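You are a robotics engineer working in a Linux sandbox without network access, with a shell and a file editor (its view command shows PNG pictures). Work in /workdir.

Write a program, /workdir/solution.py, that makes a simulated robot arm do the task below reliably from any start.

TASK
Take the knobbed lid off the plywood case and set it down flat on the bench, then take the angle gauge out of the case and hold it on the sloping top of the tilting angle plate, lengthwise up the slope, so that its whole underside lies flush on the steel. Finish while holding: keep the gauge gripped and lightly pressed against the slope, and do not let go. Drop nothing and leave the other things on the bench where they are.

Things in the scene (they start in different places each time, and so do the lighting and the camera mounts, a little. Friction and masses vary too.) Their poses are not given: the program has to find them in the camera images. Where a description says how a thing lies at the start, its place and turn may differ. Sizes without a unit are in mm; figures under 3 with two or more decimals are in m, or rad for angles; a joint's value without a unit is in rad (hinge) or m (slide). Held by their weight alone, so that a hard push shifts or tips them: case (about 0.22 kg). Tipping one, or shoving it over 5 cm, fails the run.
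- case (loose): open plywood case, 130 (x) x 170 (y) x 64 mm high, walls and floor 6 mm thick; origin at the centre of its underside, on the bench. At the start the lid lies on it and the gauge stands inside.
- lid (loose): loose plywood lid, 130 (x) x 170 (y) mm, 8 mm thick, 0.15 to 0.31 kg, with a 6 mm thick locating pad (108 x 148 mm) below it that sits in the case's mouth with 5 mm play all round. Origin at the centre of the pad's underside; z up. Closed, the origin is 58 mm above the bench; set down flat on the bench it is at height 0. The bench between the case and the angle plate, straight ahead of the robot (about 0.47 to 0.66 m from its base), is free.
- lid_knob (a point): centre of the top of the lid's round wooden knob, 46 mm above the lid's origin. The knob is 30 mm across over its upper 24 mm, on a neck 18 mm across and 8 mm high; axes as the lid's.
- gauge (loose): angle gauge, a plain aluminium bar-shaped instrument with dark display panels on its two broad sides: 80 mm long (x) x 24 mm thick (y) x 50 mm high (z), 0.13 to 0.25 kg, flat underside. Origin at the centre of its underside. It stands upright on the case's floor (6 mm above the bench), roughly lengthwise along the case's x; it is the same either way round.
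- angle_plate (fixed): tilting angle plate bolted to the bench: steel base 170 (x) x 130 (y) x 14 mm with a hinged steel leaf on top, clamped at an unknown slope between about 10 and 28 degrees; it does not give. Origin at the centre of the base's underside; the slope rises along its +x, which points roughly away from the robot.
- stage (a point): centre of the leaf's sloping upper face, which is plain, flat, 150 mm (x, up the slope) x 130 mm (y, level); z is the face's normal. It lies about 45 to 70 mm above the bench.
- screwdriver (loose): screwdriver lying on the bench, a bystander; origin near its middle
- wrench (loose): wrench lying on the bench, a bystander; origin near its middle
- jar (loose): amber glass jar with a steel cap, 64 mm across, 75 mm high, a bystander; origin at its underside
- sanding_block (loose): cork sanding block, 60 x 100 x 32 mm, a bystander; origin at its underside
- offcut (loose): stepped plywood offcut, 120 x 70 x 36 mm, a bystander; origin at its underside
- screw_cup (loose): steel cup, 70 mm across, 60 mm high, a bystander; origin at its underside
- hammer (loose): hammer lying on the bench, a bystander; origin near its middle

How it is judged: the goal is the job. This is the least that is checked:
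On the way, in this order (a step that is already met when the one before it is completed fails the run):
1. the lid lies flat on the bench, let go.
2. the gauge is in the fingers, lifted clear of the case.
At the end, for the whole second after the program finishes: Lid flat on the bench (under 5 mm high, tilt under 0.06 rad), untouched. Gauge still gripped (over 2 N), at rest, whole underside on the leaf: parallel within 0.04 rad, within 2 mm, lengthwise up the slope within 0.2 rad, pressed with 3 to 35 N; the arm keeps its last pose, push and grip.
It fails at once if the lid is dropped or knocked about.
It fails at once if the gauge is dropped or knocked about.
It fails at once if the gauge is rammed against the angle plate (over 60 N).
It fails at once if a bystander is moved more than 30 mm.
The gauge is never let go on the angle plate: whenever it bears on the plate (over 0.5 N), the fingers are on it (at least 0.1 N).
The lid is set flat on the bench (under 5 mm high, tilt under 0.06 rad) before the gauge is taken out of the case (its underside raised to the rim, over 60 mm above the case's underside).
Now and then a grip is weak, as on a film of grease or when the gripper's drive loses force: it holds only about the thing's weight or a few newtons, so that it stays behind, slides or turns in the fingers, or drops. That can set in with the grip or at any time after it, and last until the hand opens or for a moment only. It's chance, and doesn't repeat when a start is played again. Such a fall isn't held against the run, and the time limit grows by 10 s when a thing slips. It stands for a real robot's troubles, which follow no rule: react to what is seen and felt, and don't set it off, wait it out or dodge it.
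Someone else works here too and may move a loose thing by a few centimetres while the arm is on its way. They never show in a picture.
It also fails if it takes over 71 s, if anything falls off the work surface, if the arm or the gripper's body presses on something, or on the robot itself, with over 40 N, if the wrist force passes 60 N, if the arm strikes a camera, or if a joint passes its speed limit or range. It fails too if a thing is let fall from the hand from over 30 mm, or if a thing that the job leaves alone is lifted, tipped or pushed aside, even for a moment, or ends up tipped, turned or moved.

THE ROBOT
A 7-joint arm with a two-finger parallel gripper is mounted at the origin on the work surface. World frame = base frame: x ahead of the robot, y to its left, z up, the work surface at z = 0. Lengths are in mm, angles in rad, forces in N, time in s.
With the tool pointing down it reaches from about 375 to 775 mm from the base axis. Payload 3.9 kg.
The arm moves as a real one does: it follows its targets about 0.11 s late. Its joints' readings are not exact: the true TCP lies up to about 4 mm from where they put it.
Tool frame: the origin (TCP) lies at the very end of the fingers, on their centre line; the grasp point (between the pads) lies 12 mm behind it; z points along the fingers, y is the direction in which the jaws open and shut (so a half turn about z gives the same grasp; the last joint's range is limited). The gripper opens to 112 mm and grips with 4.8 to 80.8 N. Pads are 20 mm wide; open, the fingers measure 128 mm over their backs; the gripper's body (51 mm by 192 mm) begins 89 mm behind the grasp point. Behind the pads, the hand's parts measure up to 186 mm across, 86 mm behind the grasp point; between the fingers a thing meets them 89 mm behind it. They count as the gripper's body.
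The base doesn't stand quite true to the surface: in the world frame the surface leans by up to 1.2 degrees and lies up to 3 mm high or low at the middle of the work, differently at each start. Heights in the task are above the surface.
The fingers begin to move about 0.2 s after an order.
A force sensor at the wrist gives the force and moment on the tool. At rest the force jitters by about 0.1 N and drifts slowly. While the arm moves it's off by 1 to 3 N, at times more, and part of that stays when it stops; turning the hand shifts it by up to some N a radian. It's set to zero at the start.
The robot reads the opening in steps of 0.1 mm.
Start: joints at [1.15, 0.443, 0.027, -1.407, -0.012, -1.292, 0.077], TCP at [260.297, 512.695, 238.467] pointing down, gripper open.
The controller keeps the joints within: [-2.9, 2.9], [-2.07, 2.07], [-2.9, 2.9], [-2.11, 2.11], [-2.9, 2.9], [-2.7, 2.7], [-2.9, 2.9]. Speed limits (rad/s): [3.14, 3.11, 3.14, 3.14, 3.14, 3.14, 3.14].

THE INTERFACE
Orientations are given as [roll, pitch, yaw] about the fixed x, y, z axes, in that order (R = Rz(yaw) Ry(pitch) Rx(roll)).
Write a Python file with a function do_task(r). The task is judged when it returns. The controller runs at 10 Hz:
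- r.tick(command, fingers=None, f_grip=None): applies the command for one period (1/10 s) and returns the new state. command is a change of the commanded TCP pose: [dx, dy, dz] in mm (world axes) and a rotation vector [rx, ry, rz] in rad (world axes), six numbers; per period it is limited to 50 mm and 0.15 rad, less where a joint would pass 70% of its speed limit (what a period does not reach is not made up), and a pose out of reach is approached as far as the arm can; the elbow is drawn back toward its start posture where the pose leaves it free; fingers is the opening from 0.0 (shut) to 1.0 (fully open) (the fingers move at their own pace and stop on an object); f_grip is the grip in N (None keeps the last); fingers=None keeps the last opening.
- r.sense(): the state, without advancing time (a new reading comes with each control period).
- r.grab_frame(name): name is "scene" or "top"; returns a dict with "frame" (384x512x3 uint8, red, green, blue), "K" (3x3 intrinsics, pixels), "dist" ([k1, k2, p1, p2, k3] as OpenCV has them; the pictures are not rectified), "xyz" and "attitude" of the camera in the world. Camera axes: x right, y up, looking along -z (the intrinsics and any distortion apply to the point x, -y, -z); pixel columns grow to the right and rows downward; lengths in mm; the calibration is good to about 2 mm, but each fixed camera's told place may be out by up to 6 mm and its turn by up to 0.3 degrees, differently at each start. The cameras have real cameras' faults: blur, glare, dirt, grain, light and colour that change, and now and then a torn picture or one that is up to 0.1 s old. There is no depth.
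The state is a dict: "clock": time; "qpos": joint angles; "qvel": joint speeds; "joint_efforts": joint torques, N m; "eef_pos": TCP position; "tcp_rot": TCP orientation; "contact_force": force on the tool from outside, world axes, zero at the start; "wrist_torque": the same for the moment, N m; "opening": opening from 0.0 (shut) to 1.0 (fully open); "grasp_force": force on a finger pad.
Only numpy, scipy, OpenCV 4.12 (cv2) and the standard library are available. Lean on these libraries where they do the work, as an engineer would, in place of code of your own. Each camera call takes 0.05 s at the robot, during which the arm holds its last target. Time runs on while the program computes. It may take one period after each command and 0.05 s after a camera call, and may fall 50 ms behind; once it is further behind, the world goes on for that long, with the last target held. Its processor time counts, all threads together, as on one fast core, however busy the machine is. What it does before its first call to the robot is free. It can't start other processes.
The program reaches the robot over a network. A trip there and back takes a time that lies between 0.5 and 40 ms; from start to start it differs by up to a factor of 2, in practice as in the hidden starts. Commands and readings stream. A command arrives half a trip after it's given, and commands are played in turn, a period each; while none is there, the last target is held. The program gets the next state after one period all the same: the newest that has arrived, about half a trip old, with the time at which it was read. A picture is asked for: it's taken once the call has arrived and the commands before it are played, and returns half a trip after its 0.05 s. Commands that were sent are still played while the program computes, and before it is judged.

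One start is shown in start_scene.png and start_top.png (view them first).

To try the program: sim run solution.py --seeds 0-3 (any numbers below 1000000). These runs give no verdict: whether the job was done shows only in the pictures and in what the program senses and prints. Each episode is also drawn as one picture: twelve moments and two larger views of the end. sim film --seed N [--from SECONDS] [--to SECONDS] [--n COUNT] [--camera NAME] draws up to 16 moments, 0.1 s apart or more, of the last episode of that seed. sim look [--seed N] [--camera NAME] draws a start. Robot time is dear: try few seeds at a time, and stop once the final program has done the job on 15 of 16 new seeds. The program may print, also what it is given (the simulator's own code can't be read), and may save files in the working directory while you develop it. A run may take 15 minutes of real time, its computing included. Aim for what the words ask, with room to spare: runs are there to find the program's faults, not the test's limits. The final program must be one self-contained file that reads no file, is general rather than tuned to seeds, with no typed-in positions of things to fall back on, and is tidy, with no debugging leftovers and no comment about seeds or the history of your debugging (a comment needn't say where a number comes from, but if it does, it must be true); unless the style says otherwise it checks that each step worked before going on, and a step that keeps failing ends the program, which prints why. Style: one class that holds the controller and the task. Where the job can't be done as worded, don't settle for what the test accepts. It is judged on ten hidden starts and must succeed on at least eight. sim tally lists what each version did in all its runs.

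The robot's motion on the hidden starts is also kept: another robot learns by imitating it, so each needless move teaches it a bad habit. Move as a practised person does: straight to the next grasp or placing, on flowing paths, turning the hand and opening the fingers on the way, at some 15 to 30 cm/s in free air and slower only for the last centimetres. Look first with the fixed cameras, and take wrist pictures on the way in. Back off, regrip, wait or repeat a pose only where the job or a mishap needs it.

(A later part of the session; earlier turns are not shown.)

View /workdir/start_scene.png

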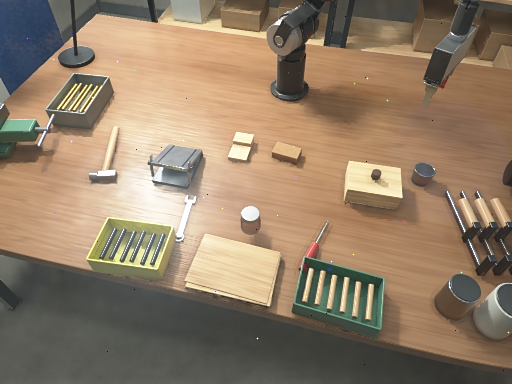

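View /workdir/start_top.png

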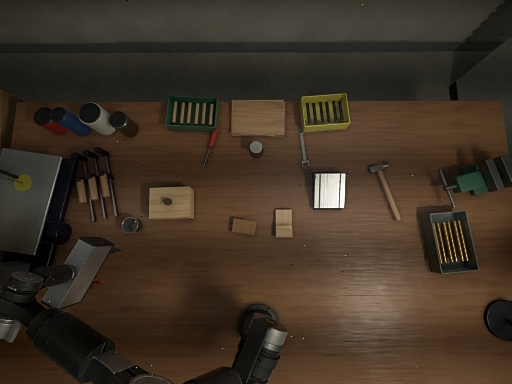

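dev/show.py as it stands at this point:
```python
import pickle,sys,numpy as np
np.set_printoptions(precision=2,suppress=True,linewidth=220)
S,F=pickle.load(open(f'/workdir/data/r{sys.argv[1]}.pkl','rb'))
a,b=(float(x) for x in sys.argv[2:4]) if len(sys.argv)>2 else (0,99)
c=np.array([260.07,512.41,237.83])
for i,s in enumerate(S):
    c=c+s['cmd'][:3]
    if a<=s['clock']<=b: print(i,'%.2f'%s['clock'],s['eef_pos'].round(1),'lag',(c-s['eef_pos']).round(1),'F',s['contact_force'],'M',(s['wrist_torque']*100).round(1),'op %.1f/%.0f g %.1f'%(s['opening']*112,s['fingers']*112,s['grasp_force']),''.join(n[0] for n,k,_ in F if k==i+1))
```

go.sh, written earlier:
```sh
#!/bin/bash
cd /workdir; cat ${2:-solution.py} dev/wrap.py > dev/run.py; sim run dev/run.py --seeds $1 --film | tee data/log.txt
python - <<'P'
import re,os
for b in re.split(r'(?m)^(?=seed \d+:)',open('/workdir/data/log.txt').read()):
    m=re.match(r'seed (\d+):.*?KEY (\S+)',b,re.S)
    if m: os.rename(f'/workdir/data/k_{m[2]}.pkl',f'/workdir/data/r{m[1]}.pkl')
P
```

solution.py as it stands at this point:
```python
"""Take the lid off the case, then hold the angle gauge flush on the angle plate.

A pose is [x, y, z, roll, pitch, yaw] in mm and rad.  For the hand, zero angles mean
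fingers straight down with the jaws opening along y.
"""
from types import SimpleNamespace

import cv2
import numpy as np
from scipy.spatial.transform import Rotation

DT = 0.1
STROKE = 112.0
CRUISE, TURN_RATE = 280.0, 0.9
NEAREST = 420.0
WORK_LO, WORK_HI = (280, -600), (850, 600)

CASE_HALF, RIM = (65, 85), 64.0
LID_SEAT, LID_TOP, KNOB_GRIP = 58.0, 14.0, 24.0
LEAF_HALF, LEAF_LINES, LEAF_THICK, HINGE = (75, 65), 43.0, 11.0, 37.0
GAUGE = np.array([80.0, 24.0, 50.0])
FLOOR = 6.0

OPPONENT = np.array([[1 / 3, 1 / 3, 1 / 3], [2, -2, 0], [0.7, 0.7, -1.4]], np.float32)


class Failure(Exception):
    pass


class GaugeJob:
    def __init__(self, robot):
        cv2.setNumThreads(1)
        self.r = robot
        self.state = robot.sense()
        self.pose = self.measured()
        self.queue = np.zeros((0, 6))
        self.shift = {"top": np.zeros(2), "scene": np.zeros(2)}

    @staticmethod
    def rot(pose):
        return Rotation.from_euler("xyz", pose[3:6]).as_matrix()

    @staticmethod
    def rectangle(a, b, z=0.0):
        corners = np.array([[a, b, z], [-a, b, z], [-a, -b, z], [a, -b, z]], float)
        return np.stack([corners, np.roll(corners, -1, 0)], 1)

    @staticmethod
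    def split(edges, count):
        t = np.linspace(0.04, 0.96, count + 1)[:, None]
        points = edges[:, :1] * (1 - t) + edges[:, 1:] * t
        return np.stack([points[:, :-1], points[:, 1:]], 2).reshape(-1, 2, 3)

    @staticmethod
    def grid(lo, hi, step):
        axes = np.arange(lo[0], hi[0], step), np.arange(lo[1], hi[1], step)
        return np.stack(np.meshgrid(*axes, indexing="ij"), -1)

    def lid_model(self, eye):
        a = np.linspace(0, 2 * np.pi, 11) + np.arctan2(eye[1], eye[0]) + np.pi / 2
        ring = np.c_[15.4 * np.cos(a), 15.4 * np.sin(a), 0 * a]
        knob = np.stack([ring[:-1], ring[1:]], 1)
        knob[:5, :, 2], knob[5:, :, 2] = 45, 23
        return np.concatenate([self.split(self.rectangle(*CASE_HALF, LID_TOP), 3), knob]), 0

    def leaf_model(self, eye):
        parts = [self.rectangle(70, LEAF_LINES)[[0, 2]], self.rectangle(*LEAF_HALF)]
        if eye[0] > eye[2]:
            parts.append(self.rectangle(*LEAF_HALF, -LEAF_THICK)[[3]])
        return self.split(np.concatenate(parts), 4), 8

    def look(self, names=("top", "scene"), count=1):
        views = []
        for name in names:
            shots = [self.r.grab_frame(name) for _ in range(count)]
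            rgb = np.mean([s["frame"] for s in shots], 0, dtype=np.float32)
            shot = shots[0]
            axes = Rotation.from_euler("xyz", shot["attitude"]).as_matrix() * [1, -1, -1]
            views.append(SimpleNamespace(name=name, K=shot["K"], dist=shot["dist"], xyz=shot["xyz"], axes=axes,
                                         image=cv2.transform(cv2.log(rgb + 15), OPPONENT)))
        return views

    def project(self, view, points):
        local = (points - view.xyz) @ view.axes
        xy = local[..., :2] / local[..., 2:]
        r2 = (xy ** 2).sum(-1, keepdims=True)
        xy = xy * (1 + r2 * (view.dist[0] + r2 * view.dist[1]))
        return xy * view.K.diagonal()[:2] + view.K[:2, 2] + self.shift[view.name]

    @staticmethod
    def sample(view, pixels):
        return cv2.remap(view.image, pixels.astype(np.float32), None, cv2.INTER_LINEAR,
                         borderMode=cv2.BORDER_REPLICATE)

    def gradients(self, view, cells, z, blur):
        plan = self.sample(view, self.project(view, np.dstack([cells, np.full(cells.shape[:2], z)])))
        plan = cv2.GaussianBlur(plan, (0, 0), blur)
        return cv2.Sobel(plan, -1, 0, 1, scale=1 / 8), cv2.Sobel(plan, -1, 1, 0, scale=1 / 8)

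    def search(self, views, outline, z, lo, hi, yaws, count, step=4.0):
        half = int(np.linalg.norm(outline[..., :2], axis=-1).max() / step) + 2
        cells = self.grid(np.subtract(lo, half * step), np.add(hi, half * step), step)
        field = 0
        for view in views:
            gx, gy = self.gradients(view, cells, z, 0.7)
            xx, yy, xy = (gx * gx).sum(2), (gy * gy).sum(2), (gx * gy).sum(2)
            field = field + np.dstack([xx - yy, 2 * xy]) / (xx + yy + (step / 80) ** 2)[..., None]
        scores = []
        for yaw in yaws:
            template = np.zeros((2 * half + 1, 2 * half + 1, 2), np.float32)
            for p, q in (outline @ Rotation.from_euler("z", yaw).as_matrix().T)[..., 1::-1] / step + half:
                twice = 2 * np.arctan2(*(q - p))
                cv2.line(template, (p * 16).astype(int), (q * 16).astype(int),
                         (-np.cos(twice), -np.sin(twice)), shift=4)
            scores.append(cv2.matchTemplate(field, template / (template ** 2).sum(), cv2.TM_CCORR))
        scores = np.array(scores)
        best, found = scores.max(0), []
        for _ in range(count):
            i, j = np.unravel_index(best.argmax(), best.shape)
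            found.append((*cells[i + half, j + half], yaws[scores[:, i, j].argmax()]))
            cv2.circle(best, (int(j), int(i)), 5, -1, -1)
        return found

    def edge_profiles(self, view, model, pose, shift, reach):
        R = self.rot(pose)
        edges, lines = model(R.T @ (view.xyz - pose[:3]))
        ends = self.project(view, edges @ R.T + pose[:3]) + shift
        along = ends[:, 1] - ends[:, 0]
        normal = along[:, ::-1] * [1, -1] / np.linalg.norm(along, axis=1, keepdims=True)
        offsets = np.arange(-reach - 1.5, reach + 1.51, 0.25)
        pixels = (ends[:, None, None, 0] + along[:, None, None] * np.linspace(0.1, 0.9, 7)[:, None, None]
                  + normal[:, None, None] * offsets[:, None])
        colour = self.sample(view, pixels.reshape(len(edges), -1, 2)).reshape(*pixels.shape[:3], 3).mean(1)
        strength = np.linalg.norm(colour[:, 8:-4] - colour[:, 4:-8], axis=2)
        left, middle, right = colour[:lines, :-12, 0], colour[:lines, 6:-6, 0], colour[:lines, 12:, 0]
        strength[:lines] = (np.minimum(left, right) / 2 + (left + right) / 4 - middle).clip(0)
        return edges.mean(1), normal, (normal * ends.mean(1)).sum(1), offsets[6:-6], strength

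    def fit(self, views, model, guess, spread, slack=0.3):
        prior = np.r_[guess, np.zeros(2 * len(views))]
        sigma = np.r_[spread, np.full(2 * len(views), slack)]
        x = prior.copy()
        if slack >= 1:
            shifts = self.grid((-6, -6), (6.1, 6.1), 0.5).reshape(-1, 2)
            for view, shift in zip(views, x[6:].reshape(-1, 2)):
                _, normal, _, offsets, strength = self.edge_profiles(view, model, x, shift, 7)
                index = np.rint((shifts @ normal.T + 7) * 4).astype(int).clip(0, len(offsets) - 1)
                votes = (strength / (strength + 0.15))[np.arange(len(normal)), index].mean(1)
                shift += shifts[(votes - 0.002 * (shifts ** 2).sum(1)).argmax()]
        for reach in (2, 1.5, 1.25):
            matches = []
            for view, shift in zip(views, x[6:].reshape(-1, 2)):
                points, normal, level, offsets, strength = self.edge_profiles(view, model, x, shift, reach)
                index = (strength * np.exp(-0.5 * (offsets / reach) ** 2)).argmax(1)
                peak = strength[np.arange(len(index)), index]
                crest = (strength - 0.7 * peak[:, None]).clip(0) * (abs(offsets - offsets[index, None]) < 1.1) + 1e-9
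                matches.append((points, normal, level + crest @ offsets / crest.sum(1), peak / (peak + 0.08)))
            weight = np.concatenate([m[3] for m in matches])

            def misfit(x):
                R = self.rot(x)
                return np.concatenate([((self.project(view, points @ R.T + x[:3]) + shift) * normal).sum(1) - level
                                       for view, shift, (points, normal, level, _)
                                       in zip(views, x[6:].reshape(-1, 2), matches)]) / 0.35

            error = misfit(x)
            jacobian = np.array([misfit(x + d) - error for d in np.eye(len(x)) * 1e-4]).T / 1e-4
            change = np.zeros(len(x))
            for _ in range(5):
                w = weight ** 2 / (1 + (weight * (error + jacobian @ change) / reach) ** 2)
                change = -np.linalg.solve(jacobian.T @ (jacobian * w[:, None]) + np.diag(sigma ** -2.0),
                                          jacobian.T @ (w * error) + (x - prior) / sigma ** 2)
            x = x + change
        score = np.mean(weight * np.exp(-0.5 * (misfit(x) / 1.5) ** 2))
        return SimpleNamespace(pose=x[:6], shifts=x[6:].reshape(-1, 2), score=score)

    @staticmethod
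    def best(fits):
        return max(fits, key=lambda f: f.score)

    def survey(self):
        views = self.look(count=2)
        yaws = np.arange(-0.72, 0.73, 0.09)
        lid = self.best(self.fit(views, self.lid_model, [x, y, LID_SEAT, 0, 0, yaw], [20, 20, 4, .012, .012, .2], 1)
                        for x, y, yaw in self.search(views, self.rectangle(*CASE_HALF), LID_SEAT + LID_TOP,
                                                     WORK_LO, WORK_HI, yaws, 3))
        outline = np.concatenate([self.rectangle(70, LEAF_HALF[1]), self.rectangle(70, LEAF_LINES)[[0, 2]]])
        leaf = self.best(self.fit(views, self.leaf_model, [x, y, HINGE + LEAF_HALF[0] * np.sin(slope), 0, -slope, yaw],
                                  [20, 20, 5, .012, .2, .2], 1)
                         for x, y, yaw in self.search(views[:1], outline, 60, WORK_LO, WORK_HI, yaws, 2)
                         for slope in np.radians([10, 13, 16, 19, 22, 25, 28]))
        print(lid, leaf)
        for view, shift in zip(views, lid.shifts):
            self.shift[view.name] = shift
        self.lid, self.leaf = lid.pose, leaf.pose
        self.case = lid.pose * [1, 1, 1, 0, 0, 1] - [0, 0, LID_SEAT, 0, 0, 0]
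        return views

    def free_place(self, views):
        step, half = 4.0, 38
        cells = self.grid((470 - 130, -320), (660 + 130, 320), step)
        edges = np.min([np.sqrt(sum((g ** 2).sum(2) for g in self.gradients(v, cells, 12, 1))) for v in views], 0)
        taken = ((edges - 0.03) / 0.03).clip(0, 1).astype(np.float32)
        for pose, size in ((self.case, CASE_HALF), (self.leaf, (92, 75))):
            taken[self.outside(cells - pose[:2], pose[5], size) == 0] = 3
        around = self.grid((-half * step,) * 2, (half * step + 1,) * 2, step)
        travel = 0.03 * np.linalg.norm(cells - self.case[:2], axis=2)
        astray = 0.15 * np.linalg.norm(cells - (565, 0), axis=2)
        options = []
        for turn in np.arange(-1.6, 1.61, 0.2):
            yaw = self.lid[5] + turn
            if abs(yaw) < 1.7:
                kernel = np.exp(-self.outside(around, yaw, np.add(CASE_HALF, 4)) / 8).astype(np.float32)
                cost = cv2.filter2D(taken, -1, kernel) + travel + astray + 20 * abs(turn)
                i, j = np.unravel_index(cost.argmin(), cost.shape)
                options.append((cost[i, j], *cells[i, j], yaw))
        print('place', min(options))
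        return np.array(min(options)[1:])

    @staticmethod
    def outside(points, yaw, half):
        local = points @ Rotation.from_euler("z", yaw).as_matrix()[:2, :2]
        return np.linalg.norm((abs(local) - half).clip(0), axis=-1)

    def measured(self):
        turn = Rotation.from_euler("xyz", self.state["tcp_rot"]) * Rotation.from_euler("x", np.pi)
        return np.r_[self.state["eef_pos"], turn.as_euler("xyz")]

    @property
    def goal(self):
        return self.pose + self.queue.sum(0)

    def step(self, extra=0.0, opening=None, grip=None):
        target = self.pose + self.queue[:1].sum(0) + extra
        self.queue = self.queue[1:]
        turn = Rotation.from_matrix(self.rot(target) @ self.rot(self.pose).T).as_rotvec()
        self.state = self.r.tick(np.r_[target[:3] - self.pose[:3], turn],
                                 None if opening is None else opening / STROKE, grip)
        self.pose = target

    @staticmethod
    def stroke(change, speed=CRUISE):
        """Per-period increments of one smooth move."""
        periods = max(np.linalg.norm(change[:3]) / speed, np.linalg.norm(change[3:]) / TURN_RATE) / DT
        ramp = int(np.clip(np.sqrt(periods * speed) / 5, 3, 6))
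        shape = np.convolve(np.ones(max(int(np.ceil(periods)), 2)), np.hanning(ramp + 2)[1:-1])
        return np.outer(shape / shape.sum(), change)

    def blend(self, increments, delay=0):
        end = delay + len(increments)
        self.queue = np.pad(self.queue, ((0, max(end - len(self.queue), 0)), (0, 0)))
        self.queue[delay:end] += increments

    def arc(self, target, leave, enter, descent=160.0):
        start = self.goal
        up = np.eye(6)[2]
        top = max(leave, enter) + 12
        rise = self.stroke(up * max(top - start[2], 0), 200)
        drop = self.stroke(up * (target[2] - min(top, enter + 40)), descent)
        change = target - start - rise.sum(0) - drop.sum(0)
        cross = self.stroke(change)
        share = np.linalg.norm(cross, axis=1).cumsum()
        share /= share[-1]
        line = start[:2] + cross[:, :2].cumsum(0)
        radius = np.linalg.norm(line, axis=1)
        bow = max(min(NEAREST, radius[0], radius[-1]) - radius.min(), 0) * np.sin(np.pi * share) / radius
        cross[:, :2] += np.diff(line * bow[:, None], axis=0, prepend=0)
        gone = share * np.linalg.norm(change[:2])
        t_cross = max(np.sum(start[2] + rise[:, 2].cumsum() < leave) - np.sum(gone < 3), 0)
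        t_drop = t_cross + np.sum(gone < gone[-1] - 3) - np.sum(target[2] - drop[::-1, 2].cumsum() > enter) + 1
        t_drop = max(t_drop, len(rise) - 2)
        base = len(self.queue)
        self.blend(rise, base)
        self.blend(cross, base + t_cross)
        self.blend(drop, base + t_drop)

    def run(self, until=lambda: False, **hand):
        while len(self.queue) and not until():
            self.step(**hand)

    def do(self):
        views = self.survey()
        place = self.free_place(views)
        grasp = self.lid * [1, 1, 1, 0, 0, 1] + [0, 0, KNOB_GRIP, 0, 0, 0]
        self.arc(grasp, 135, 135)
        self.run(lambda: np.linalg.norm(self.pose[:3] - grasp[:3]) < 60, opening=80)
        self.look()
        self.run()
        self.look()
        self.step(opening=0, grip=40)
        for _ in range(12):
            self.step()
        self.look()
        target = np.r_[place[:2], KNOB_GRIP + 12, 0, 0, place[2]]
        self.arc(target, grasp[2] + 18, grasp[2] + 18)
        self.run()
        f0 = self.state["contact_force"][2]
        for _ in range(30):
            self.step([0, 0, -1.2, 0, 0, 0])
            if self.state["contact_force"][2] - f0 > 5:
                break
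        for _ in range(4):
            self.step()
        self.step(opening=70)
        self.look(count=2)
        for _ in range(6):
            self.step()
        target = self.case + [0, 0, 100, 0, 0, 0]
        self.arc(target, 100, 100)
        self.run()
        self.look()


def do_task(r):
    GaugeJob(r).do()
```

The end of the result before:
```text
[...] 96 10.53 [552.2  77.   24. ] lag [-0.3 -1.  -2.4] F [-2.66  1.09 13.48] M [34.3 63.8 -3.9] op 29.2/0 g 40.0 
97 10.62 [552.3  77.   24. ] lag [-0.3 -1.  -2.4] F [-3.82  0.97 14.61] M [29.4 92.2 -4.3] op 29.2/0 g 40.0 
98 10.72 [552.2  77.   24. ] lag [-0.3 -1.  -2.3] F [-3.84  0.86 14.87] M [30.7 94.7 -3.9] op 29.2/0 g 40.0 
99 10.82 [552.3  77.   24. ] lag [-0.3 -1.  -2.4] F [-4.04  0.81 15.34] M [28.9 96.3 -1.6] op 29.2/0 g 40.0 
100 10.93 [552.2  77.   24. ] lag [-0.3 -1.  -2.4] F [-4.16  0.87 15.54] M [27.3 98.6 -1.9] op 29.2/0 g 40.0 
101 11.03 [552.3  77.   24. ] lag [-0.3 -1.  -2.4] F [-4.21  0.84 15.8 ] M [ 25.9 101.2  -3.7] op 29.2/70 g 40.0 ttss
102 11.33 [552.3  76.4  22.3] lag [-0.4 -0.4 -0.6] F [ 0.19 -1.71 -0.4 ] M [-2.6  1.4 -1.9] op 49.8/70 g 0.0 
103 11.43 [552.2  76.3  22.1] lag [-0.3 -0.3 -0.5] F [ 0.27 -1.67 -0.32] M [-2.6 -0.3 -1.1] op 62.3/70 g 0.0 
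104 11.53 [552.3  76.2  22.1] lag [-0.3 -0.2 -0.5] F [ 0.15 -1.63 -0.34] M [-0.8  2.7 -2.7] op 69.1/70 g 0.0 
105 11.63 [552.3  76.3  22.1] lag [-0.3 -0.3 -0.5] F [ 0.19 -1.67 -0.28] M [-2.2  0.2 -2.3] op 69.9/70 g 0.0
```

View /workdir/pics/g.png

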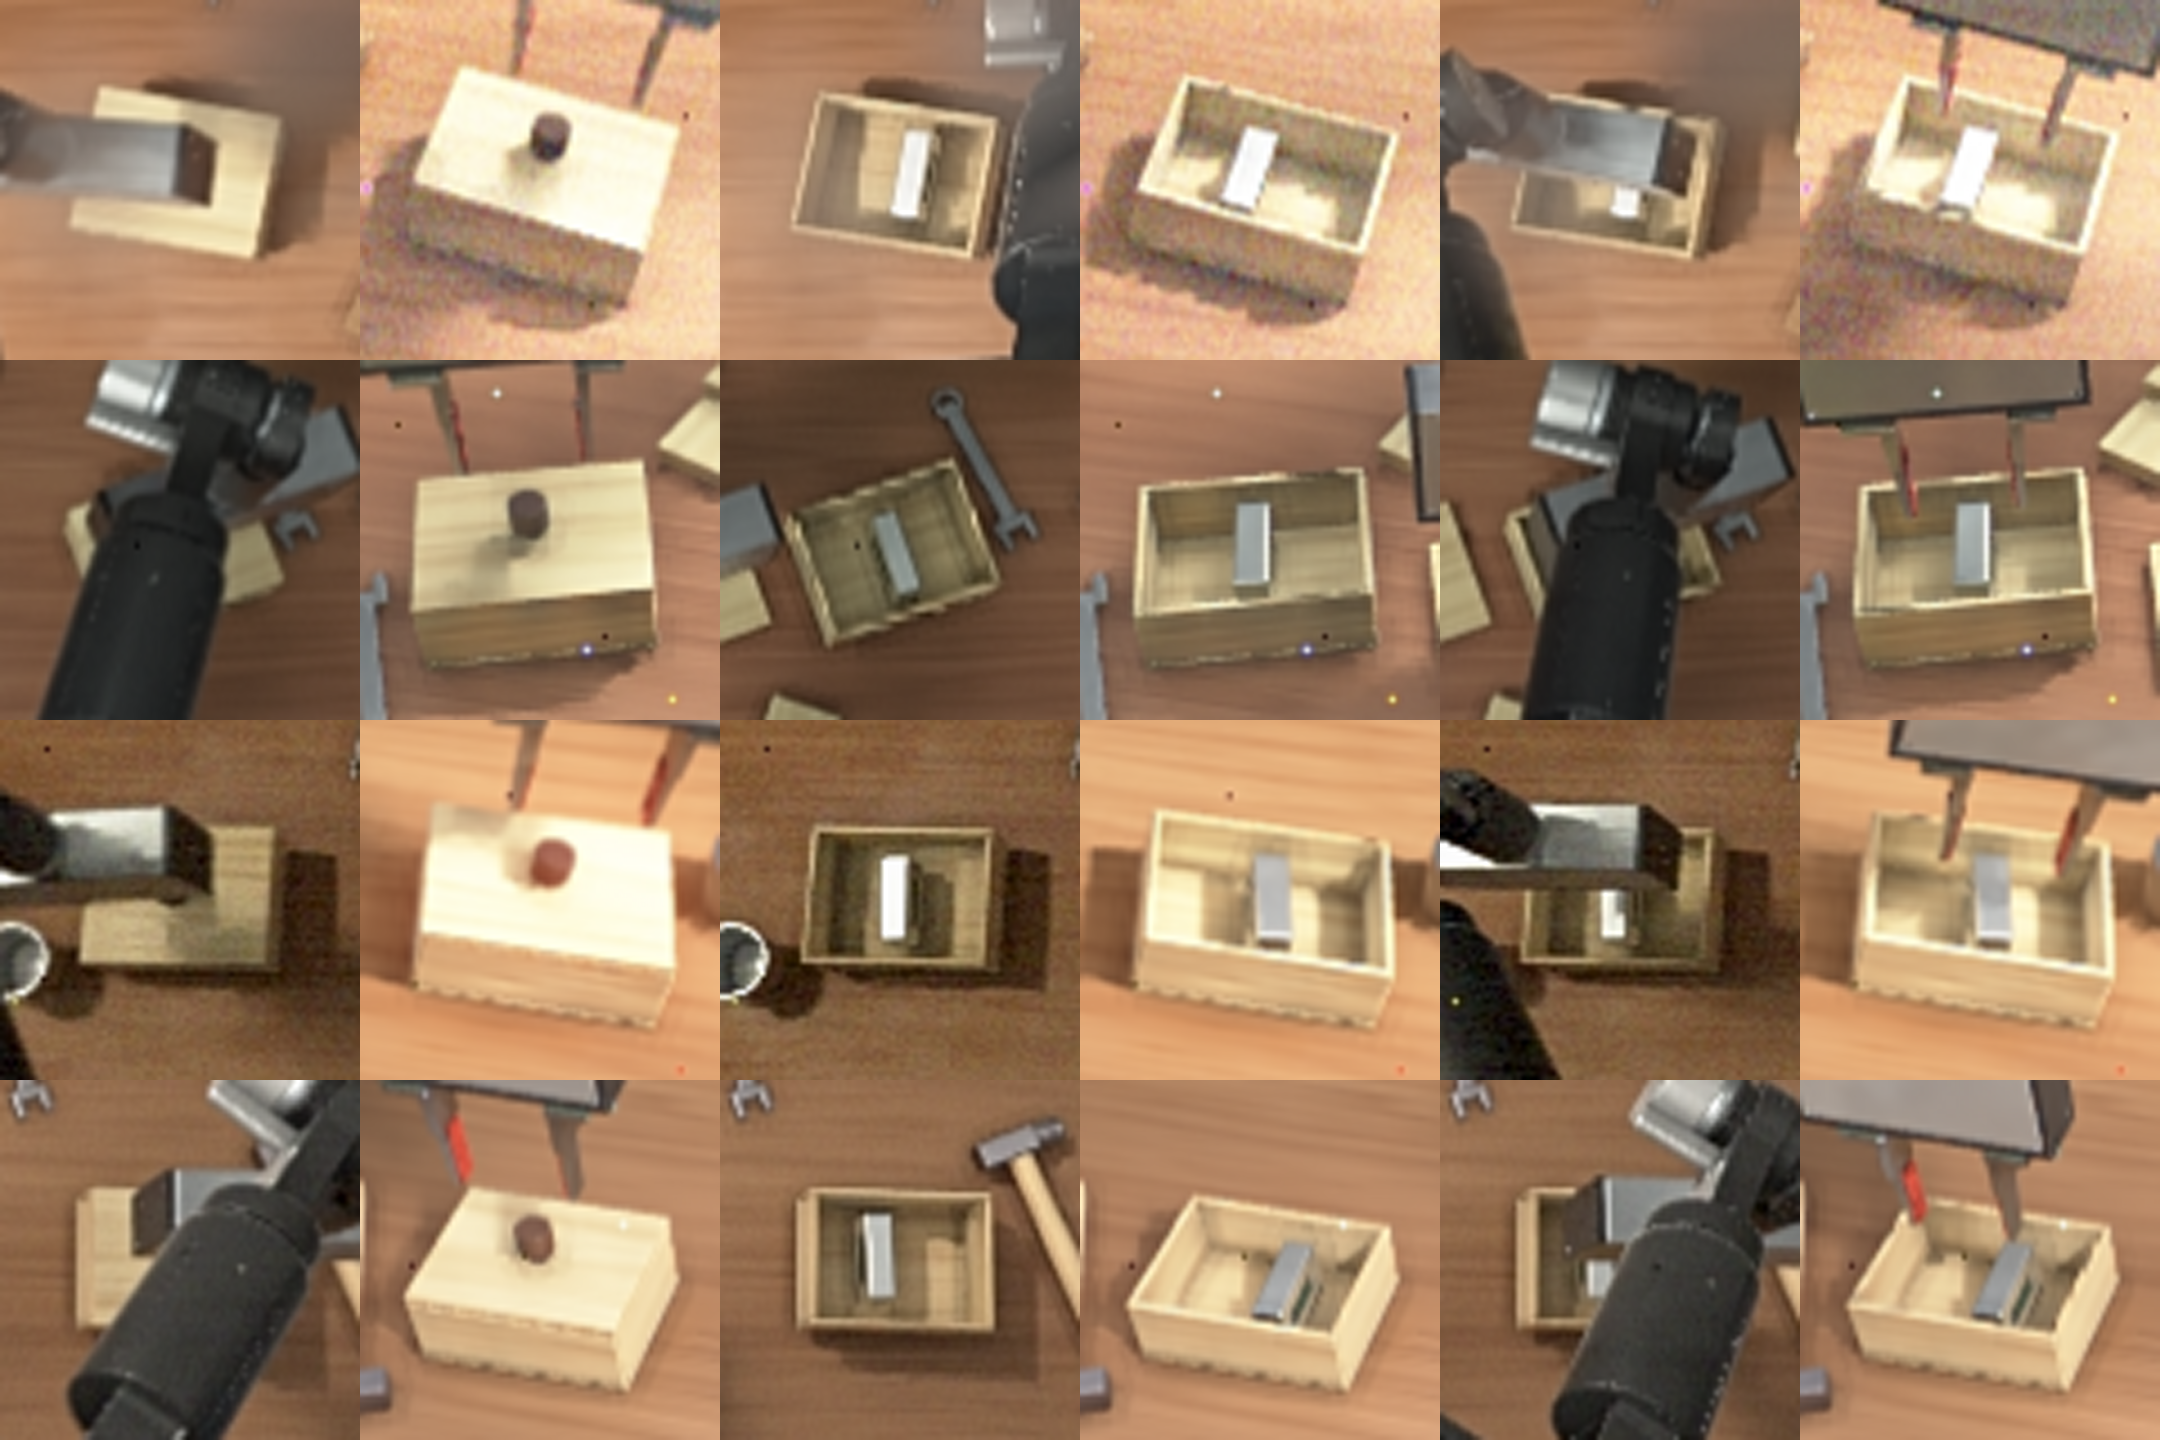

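```bash
cd /workdir; python - <<'E'
s=open('solution.py').read()
s=s[:s.index('    def do(self)')]+'''    def do(self):
        self.look()
        self.arc(np.array([560,0,12,0,0,0.]),100,100); self.run(opening=0,grip=40)
        F=[]
        for _ in range(8): self.step(); F.append(np.r_[self.state['contact_force'],self.state['wrist_torque']])
        f0=np.mean(F[3:],0); D=[]
        for _ in range(30):
            self.step([0,0,-1.2,0,0,0])
            if self.state['contact_force'][2]-f0[2]>3: break
        for t in [(0,0)]*10+[(3,0)]*10+[(-3,0)]*12+[(0,3)]*12+[(0,-3)]*12+[(0,0)]*10:
            w=np.r_[self.state['contact_force'],self.state['wrist_torque']]-f0; D.append(w)
            self.step(np.r_[.05*(w[:3]-[*t,12]),0,0,0])
        for _ in range(15): self.step()
        D=np.array(D)
        print(np.linalg.lstsq(D[:,[0,2]],D[:,4],rcond=None)[0],np.linalg.lstsq(D[:,[1,2]],D[:,3],rcond=None)[0])
def do_task(r):
    GaugeJob(r).do()
'''
open('dev/t1.py','w').write(s)
E
cp data/r0.pkl data/old0.pkl; for i in 1 2 3; do cp data/r$i.pkl data/old$i.pkl; done
dev/go.sh 0 dev/t1.py; python dev/show.py 0 4.5 99
```

```text
seed 0: ran (14.81 s)
  peaks (forces smoothed over 0.04 s; joint_speed as a share of its limit): {'wrist_N': 51.92, 'joint_speed': 0.17}
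  printed:
    [-0.22847765  0.00153784] [0.21968632 0.0048639 ]
    KEY 1215.765
seed 0 drawn, picture: /workdir/pics/film_21_0.png
1 run
43 4.51 [560.3   0.3  11.6] lag [-0.3 -0.3 -2. ] F [ 6.28 -5.62 -0.24] M [-17.2 -20.   -6.8] op 0.4/0 g 0.0 
44 4.61 [560.5   0.3  10.8] lag [-0.5 -0.3 -2.4] F [ 6.18 -5.51 -0.02] M [-17.4 -19.7  -7.3] op 0.4/0 g 0.0 
45 4.71 [560.8   0.4  10.1] lag [-0.8 -0.4 -2.9] F [ 6.04 -5.72  0.08] M [-18.3 -20.   -6.4] op 0.4/0 g 0.0 
46 4.81 [561.    0.4   9.5] lag [-1.  -0.4 -3.5] F [ 6.02 -5.78 -0.07] M [-19.3 -20.7  -6. ] op 0.4/0 g 0.0 
47 4.91 [561.3   0.5   8.8] lag [-1.3 -0.5 -4. ] F [ 6.34 -5.65 -0.04] M [-19.8 -19.6  -8. ] op 0.4/0 g 0.0 
48 5.01 [561.6   0.5   8.2] lag [-1.6 -0.4 -4.6] F [ 6.22 -5.7   0.25] M [-18.  -17.6  -8.1] op 0.4/0 g 0.0 
49 5.11 [561.4   0.4   6.5] lag [-1.4 -0.4 -4.1] F [ 5.78 -5.7  -0.15] M [-18.3 -18.7  -6.2] op 0.4/0 g 0.0 
50 5.21 [560.9   0.4   4.3] lag [-0.9 -0.4 -3.1] F [ 6.13 -6.04 -0.12] M [-18.8 -19.7  -7.7] op 0.4/0 g 0.0 
51 5.31 [560.5   0.4   2.4] lag [-0.5 -0.4 -2.4] F [ 6.32 -5.87 -0.29] M [-17.3 -20.6  -8.1] op 0.4/0 g 0.0 
52 5.41 [560.4   0.3   1.5] lag [-0.4 -0.3 -2.7] F [ 1.22 -3.34 21.59] M [37.5 96.7 -7.1] op 0.4/0 g 10.7 
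53 5.51 [560.4   0.3   1.5] lag [-0.7 -0.2 -2.2] F [-4.6  -2.3  36.48] M [ 68.8 232.4  -6.8] op 0.4/0 g 18.1 
54 5.61 [560.5   0.3   1.4] lag [-1.3 -0.  -0.9] F [-6.55 -0.82 51.91] M [102.4 275.9  -7.7] op 0.4/0 g 25.9 
55 5.71 [560.4   0.3   1.5] lag [-1.9  0.2  1. ] F [ 2.36 -3.41 33.01] M [45.1 73.3 -7.9] op 0.4/0 g 16.4 
56 5.81 [560.4   0.3   1.6] lag [-2.   0.3  2. ] F [ 8.26 -4.99 17.67] M [  0.2 -61.2  -9.2] op 0.4/0 g 8.8 
57 5.91 [560.4   0.3   1.6] lag [-1.9  0.3  2.3] F [10.18 -5.58 11.96] M [ -14.1 -108.2  -10.1] op 0.4/0 g 6.0 
58 6.01 [560.4   0.3   1.6] lag [-1.7  0.3  2.3] F [ 9.3  -5.45 12.83] M [-11.2 -89.7  -9.4] op 0.4/0 g 6.4 
59 6.11 [560.4   0.3   1.6] lag [-1.6  0.3  2.3] F [ 7.85 -5.33 14.5 ] M [ -5.5 -53.9  -9.4] op 0.4/0 g 7.2 
60 6.21 [560.4   0.3   1.6] lag [-1.5  0.3  2.4] F [ 7.17 -5.3  14.46] M [ -5.2 -39.6  -7.9] op 0.4/0 g 7.2 
61 6.31 [560.4   0.3   1.6] lag [-1.4  0.4  2.6] F [ 7.21 -5.41 13.45] M [ -9.7 -41.9  -6.2] op 0.4/0 g 6.8 
62 6.41 [560.4   0.3   1.6] lag [-1.4  0.4  2.7] F [ 7.49 -5.45 12.6 ] M [-10.2 -46.1  -8.2] op 0.4/0 g 6.3 
63 6.51 [560.4   0.3   1.6] lag [-1.5  0.4  2.7] F [ 7.83 -5.64 11.84] M [-12.8 -55.4  -8.2] op 0.4/0 g 5.9 
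64 6.61 [560.4   0.3   1.6] lag [-1.5  0.4  2.7] F [ 9.18 -5.65 10.4 ] M [-17.5 -85.1  -8. ] op 0.4/0 g 5.3 
65 6.71 [560.4   0.3   1.6] lag [-1.5  0.3  2.6] F [ 9.8  -5.75  9.97] M [ -19.8 -102.5   -9.4] op 0.4/0 g 5.0 
66 6.81 [560.4   0.3   1.6] lag [-1.5  0.4  2.5] F [10.03 -5.8  10.57] M [ -17.5 -102.2   -9.2] op 0.4/0 g 5.3 
67 6.91 [560.4   0.3   1.6] lag [-1.5  0.3  2.5] F [ 9.74 -5.57 11.23] M [ -15.7 -100.    -8.4] op 0.4/0 g 5.6 
68 7.01 [560.4   0.3   1.6] lag [-1.5  0.3  2.4] F [ 9.74 -5.65 11.73] M [-14.2 -98.8  -9.6] op 0.4/0 g 5.8 
69 7.11 [560.4   0.3   1.6] lag [-1.5  0.3  2.4] F [ 9.7  -5.51 11.69] M [-13.9 -98.2  -8.2] op 0.4/0 g 5.9 
70 7.21 [560.4   0.3   1.6] lag [-1.4  0.3  2.4] F [ 9.76 -5.61 11.69] M [ -13.8 -100.9   -9.3] op 0.4/0 g 5.8 
71 7.31 [560.4   0.3   1.6] lag [-1.4  0.3  2.4] F [ 9.96 -5.58 11.62] M [ -13.8 -101.8   -8.7] op 0.4/0 g 5.9 
72 7.41 [560.4   0.3   1.6] lag [-1.4  0.3  2.4] F [ 9.76 -5.62 11.82] M [ -14.9 -100.8   -7.9] op 0.4/0 g 5.9 
73 7.51 [560.4   0.3   1.6] lag [-1.   0.3  2.4] F [ 8.74 -5.39 12.8 ] M [-11.5 -76.7  -9.1] op 0.4/0 g 6.4 
74 7.61 [560.4   0.3   1.5] lag [-0.8  0.3  2.5] F [ 6.09 -5.15 15.69] M [ -4.  -13.8  -8.3] op 0.4/0 g 7.9 
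75 7.71 [560.5   0.3   1.6] lag [-0.7  0.3  2.6] F [ 3.58 -5.09 16.62] M [-1.6 43.4 -6.8] op 0.4/0 g 8.3 
76 7.81 [560.4   0.3   1.6] lag [-0.6  0.3  2.9] F [ 4.02 -5.12 15.7 ] M [-2.  36.  -6.3] op 0.4/0 g 7.9 
77 7.91 [560.4   0.3   1.6] lag [-0.6  0.4  3.1] F [ 4.45 -5.45 13.43] M [-10.   23.8  -6.7] op 0.4/0 g 6.7 
78 8.01 [560.5   0.3   1.6] lag [-0.6  0.4  3.1] F [ 4.5  -5.53 12.66] M [-15.8  23.5  -7. ] op 0.4/0 g 6.3 
79 8.11 [560.4   0.3   1.6] lag [-0.5  0.3  3.2] F [ 4.26 -5.5  12.72] M [-12.7  30.3  -5.6] op 0.4/0 g 6.4 
80 8.21 [560.4   0.3   1.6] lag [-0.4  0.4  3.2] F [ 3.84 -5.44 12.92] M [-10.7  39.2  -7.8] op 0.4/0 g 6.4 
81 8.31 [560.4   0.3   1.6] lag [-0.4  0.4  3.3] F [ 3.68 -5.53 12.71] M [-13.6  42.6  -4.4] op 0.4/0 g 6.3 
82 8.41 [560.4   0.3   1.6] lag [-0.4  0.4  3.3] F [ 3.68 -5.59 12.32] M [-14.2  39.8  -6.9] op 0.4/0 g 6.2 
83 8.51 [560.5   0.3   1.6] lag [-0.4  0.4  3.3] F [ 3.75 -5.5  12.08] M [-14.2  40.4  -6.5] op 0.4/0 g 6.1 
84 8.61 [560.5   0.3   1.6] lag [-0.4  0.4  3.3] F [ 3.69 -5.6  12.12] M [-15.   40.5  -5.8] op 0.4/0 g 6.0 
85 8.71 [560.5   0.3   1.6] lag [-0.5  0.2  3.3] F [ 4.19 -5.57 11.62] M [-10.5  32.2  -5.3] op 0.4/0 g 5.8 
86 8.81 [560.4   0.3   1.6] lag [-0.6  0.1  3.3] F [ 5.43 -5.34 10.34] M [-9.3  2.2 -7. ] op 0.4/0 g 5.2 
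87 8.91 [560.4   0.3   1.6] lag [-0.6 -0.1  3.2] F [ 6.17 -5.13  9.93] M [ -3.9 -16.2  -8.2] op 0.4/0 g 5.0 
88 9.01 [560.4   0.3   1.6] lag [-0.6 -0.2  3.1] F [ 6.34 -4.71 10.52] M [  6.1 -19.9  -9.2] op 0.4/0 g 5.2 
89 9.11 [560.4   0.3   1.6] lag [-0.6 -0.3  3.1] F [ 6.17 -4.51 11.19] M [ 10.1 -17.2  -6.2] op 0.4/0 g 5.6 
90 9.21 [560.4   0.2   1.6] lag [-0.6 -0.4  3.1] F [ 6.12 -4.32 11.53] M [ 15.6 -18.9  -6.8] op 0.4/0 g 5.8 
91 9.31 [560.4   0.2   1.6] lag [-0.6 -0.5  3. ] F [ 6.31 -4.15 11.66] M [ 20.9 -18.8  -7.2] op 0.4/0 g 5.8 
92 9.41 [560.4   0.2   1.6] lag [-0.6 -0.6  3. ] F [ 6.36 -3.85 11.67] M [ 23.1 -21.1  -6.8] op 0.4/0 g 5.8 
93 9.51 [560.4   0.3   1.6] lag [-0.6 -0.6  3. ] F [ 6.45 -3.69 11.67] M [ 28.3 -21.7  -8.2] op 0.4/0 g 5.9 
94 9.61 [560.4   0.3   1.6] lag [-0.6 -0.7  3. ] F [ 6.48 -3.65 11.85] M [ 32.  -20.8  -7.2] op 0.4/0 g 5.9 
95 9.71 [560.4   0.3   1.6] lag [-0.6 -0.8  3. ] F [ 6.41 -3.48 11.86] M [ 34.9 -19.8  -8.9] op 0.4/0 g 5.9 
96 9.81 [560.4   0.2   1.6] lag [-0.6 -0.8  3. ] F [ 6.31 -3.48 11.98] M [ 36.9 -21.   -8.2] op 0.4/0 g 6.0 
97 9.91 [560.4   0.3   1.6] lag [-0.6 -0.6  3. ] F [ 6.38 -3.65 11.79] M [ 32.5 -21.7  -7.2] op 0.4/0 g 5.9 
98 10.01 [560.4   0.3   1.6] lag [-0.6 -0.3  3. ] F [ 6.63 -4.16 11.45] M [ 18.7 -28.8  -6.7] op 0.4/0 g 5.7 
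99 10.11 [560.4   0.2   1.6] lag [-0.6 -0.1  3. ] F [ 6.67 -4.62 11.36] M [  8.1 -28.5  -8. ] op 0.4/0 g 5.7 
100 10.21 [560.4   0.2   1.6] lag [-0.5  0.1  3. ] F [ 6.72 -4.99 11.49] M [ -1.3 -29.8  -7.2] op 0.4/0 g 5.7 
101 10.31 [560.4   0.3   1.6] lag [-0.5  0.3  2.9] F [ 6.66 -5.51 11.55] M [ -9.5 -29.   -6.7] op 0.4/0 g 5.8 
102 10.41 [560.4   0.3   1.6] lag [-0.5  0.4  2.9] F [ 6.51 -5.72 11.77] M [-16.3 -26.7  -8.2] op 0.4/0 g 5.9 
103 10.51 [560.4   0.3   1.6] lag [-0.5  0.5  2.9] F [ 6.59 -5.97 11.86] M [-23.2 -26.   -7.6] op 0.4/0 g 5.9 
104 10.61 [560.4   0.2   1.6] lag [-0.5  0.7  2.9] F [ 6.55 -6.33 11.68] M [-28.7 -26.3  -7.5] op 0.4/0 g 5.9 
105 10.71 [560.4   0.3   1.6] lag [-0.4  0.8  2.9] F [ 6.56 -6.54 11.73] M [-34.2 -25.4  -8.1] op 0.4/0 g 5.9 
106 10.81 [560.4   0.3   1.6] lag [-0.4  0.9  2.9] F [ 6.52 -6.75 11.89] M [-38.5 -25.3  -8.5] op 0.4/0 g 5.9 
107 10.91 [560.4   0.2   1.6] lag [-0.4  1.   2.9] F [ 6.65 -6.91 11.88] M [-43.5 -25.6  -7.6] op 0.4/0 g 5.9 
108 11.01 [560.4   0.3   1.6] lag [-0.4  1.1  2.9] F [ 6.5  -7.08 11.82] M [-46.9 -23.3  -8.2] op 0.4/0 g 5.9 
109 11.11 [560.4   0.3   1.6] lag [-0.4  1.   2.9] F [ 6.31 -7.07 11.92] M [-48.1 -22.6  -7.1] op 0.4/0 g 6.0 
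110 11.21 [560.4   0.3   1.6] lag [-0.4  0.9  2.9] F [ 6.31 -6.87 12.03] M [-43.9 -20.1  -7.8] op 0.4/0 g 6.0 
111 11.31 [560.4   0.3   1.6] lag [-0.4  0.8  2.9] F [ 6.26 -6.76 11.98] M [-40.8 -19.4  -5.4] op 0.4/0 g 6.0 
112 11.41 [560.4   0.3   1.6] lag [-0.4  0.7  2.9] F [ 6.37 -6.73 12.  ] M [-36.8 -20.6  -7.9] op 0.4/0 g 6.0 
113 11.51 [560.4   0.3   1.6] lag [-0.4  0.7  2.9] F [ 6.35 -6.49 11.93] M [-33.1 -21.5  -7.5] op 0.4/0 g 6.0 
114 11.61 [560.4   0.3   1.6] lag [-0.4  0.7  2.9] F [ 6.24 -6.4  11.98] M [-32.  -19.9  -8.2] op 0.4/0 g 6.0 
115 11.71 [560.4   0.3   1.6] lag [-0.4  0.6  2.9] F [ 6.28 -6.26 12.06] M [-29.9 -19.4  -6.3] op 0.4/0 g 6.0 
116 11.81 [560.4   0.2   1.6] lag [-0.4  0.6  2.9] F [ 6.35 -6.2  11.87] M [-26.6 -22.2  -7.8] op 0.4/0 g 5.9 
117 11.91 [560.4   0.3   1.6] lag [-0.4  0.5  2.9] F [ 6.33 -6.18 11.97] M [-27.4 -20.8  -7.1] op 0.4/0 g 5.9 
118 12.01 [560.4   0.2   1.6] lag [-0.4  0.5  2.9] F [ 6.41 -6.17 11.81] M [-23.2 -21.5  -7.4] op 0.4/0 g 5.9 
119 12.11 [560.4   0.2   1.6] lag [-0.4  0.5  2.9] F [ 6.43 -6.07 11.88] M [-24.4 -22.1  -6.6] op 0.4/0 g 5.9 
120 12.21 [560.4   0.2   1.6] lag [-0.4  0.5  2.9] F [ 6.32 -6.05 11.89] M [-23.8 -22.3  -7.6] op 0.4/0 g 5.9 
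121 12.31 [560.4   0.3   1.6] lag [-0.3  0.5  3. ] F [ 6.41 -6.04 11.82] M [-23.1 -23.   -7.8] op 0.4/0 g 5.9 
122 12.41 [560.4   0.2   1.6] lag [-0.4  0.5  2.9] F [ 6.43 -6.02 11.69] M [-24.4 -24.1  -8.1] op 0.4/0 g 5.9 
123 12.51 [560.4   0.3   1.6] lag [-0.4  0.5  2.9] F [ 6.58 -5.97 11.67] M [-23.9 -24.5  -7.7] op 0.4/0 g 5.8 
124 12.61 [560.4   0.3   1.6] lag [-0.4  0.5  2.9] F [ 6.59 -6.09 11.7 ] M [-23.2 -27.   -7.8] op 0.4/0 g 5.8 
125 12.71 [560.4   0.2   1.6] lag [-0.4  0.5  2.9] F [ 6.67 -6.03 11.67] M [-24.2 -26.1  -8. ] op 0.4/0 g 5.8 
126 12.81 [560.4   0.3   1.6] lag [-0.4  0.5  2.9] F [ 6.78 -5.88 11.63] M [-24.4 -27.3  -7.9] op 0.4/0 g 5.8 
127 12.91 [560.4   0.3   1.6] lag [-0.4  0.5  2.9] F [ 6.68 -6.11 11.56] M [-25.3 -28.8  -7. ] op 0.4/0 g 5.8 
128 13.01 [560.4   0.2   1.6] lag [-0.4  0.5  2.9] F [ 6.81 -6.13 11.6 ] M [-24.4 -30.2  -7.9] op 0.4/0 g 5.8 
129 13.11 [560.4   0.3   1.6] lag [-0.4  0.5  2.9] F [ 6.8  -6.04 11.47] M [-24.3 -30.8  -8.3] op 0.4/0 g 5.8 
130 13.21 [560.4   0.3   1.6] lag [-0.4  0.5  2.9] F [ 6.82 -6.08 11.52] M [-25.7 -29.4  -8.3] op 0.4/0 g 5.7 
131 13.31 [560.4   0.2   1.6] lag [-0.4  0.5  3. ] F [ 6.86 -6.07 11.42] M [-25.7 -30.9  -7.3] op 0.4/0 g 5.7 
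132 13.41 [560.4   0.3   1.6] lag [-0.4  0.5  2.9] F [ 6.83 -6.19 11.37] M [-24.9 -32.4  -7.4] op 0.4/0 g 5.7 
133 13.51 [560.4   0.2   1.6] lag [-0.4  0.5  2.9] F [ 6.88 -6.08 11.45] M [-24.2 -32.9  -7. ] op 0.4/0 g 5.7
```

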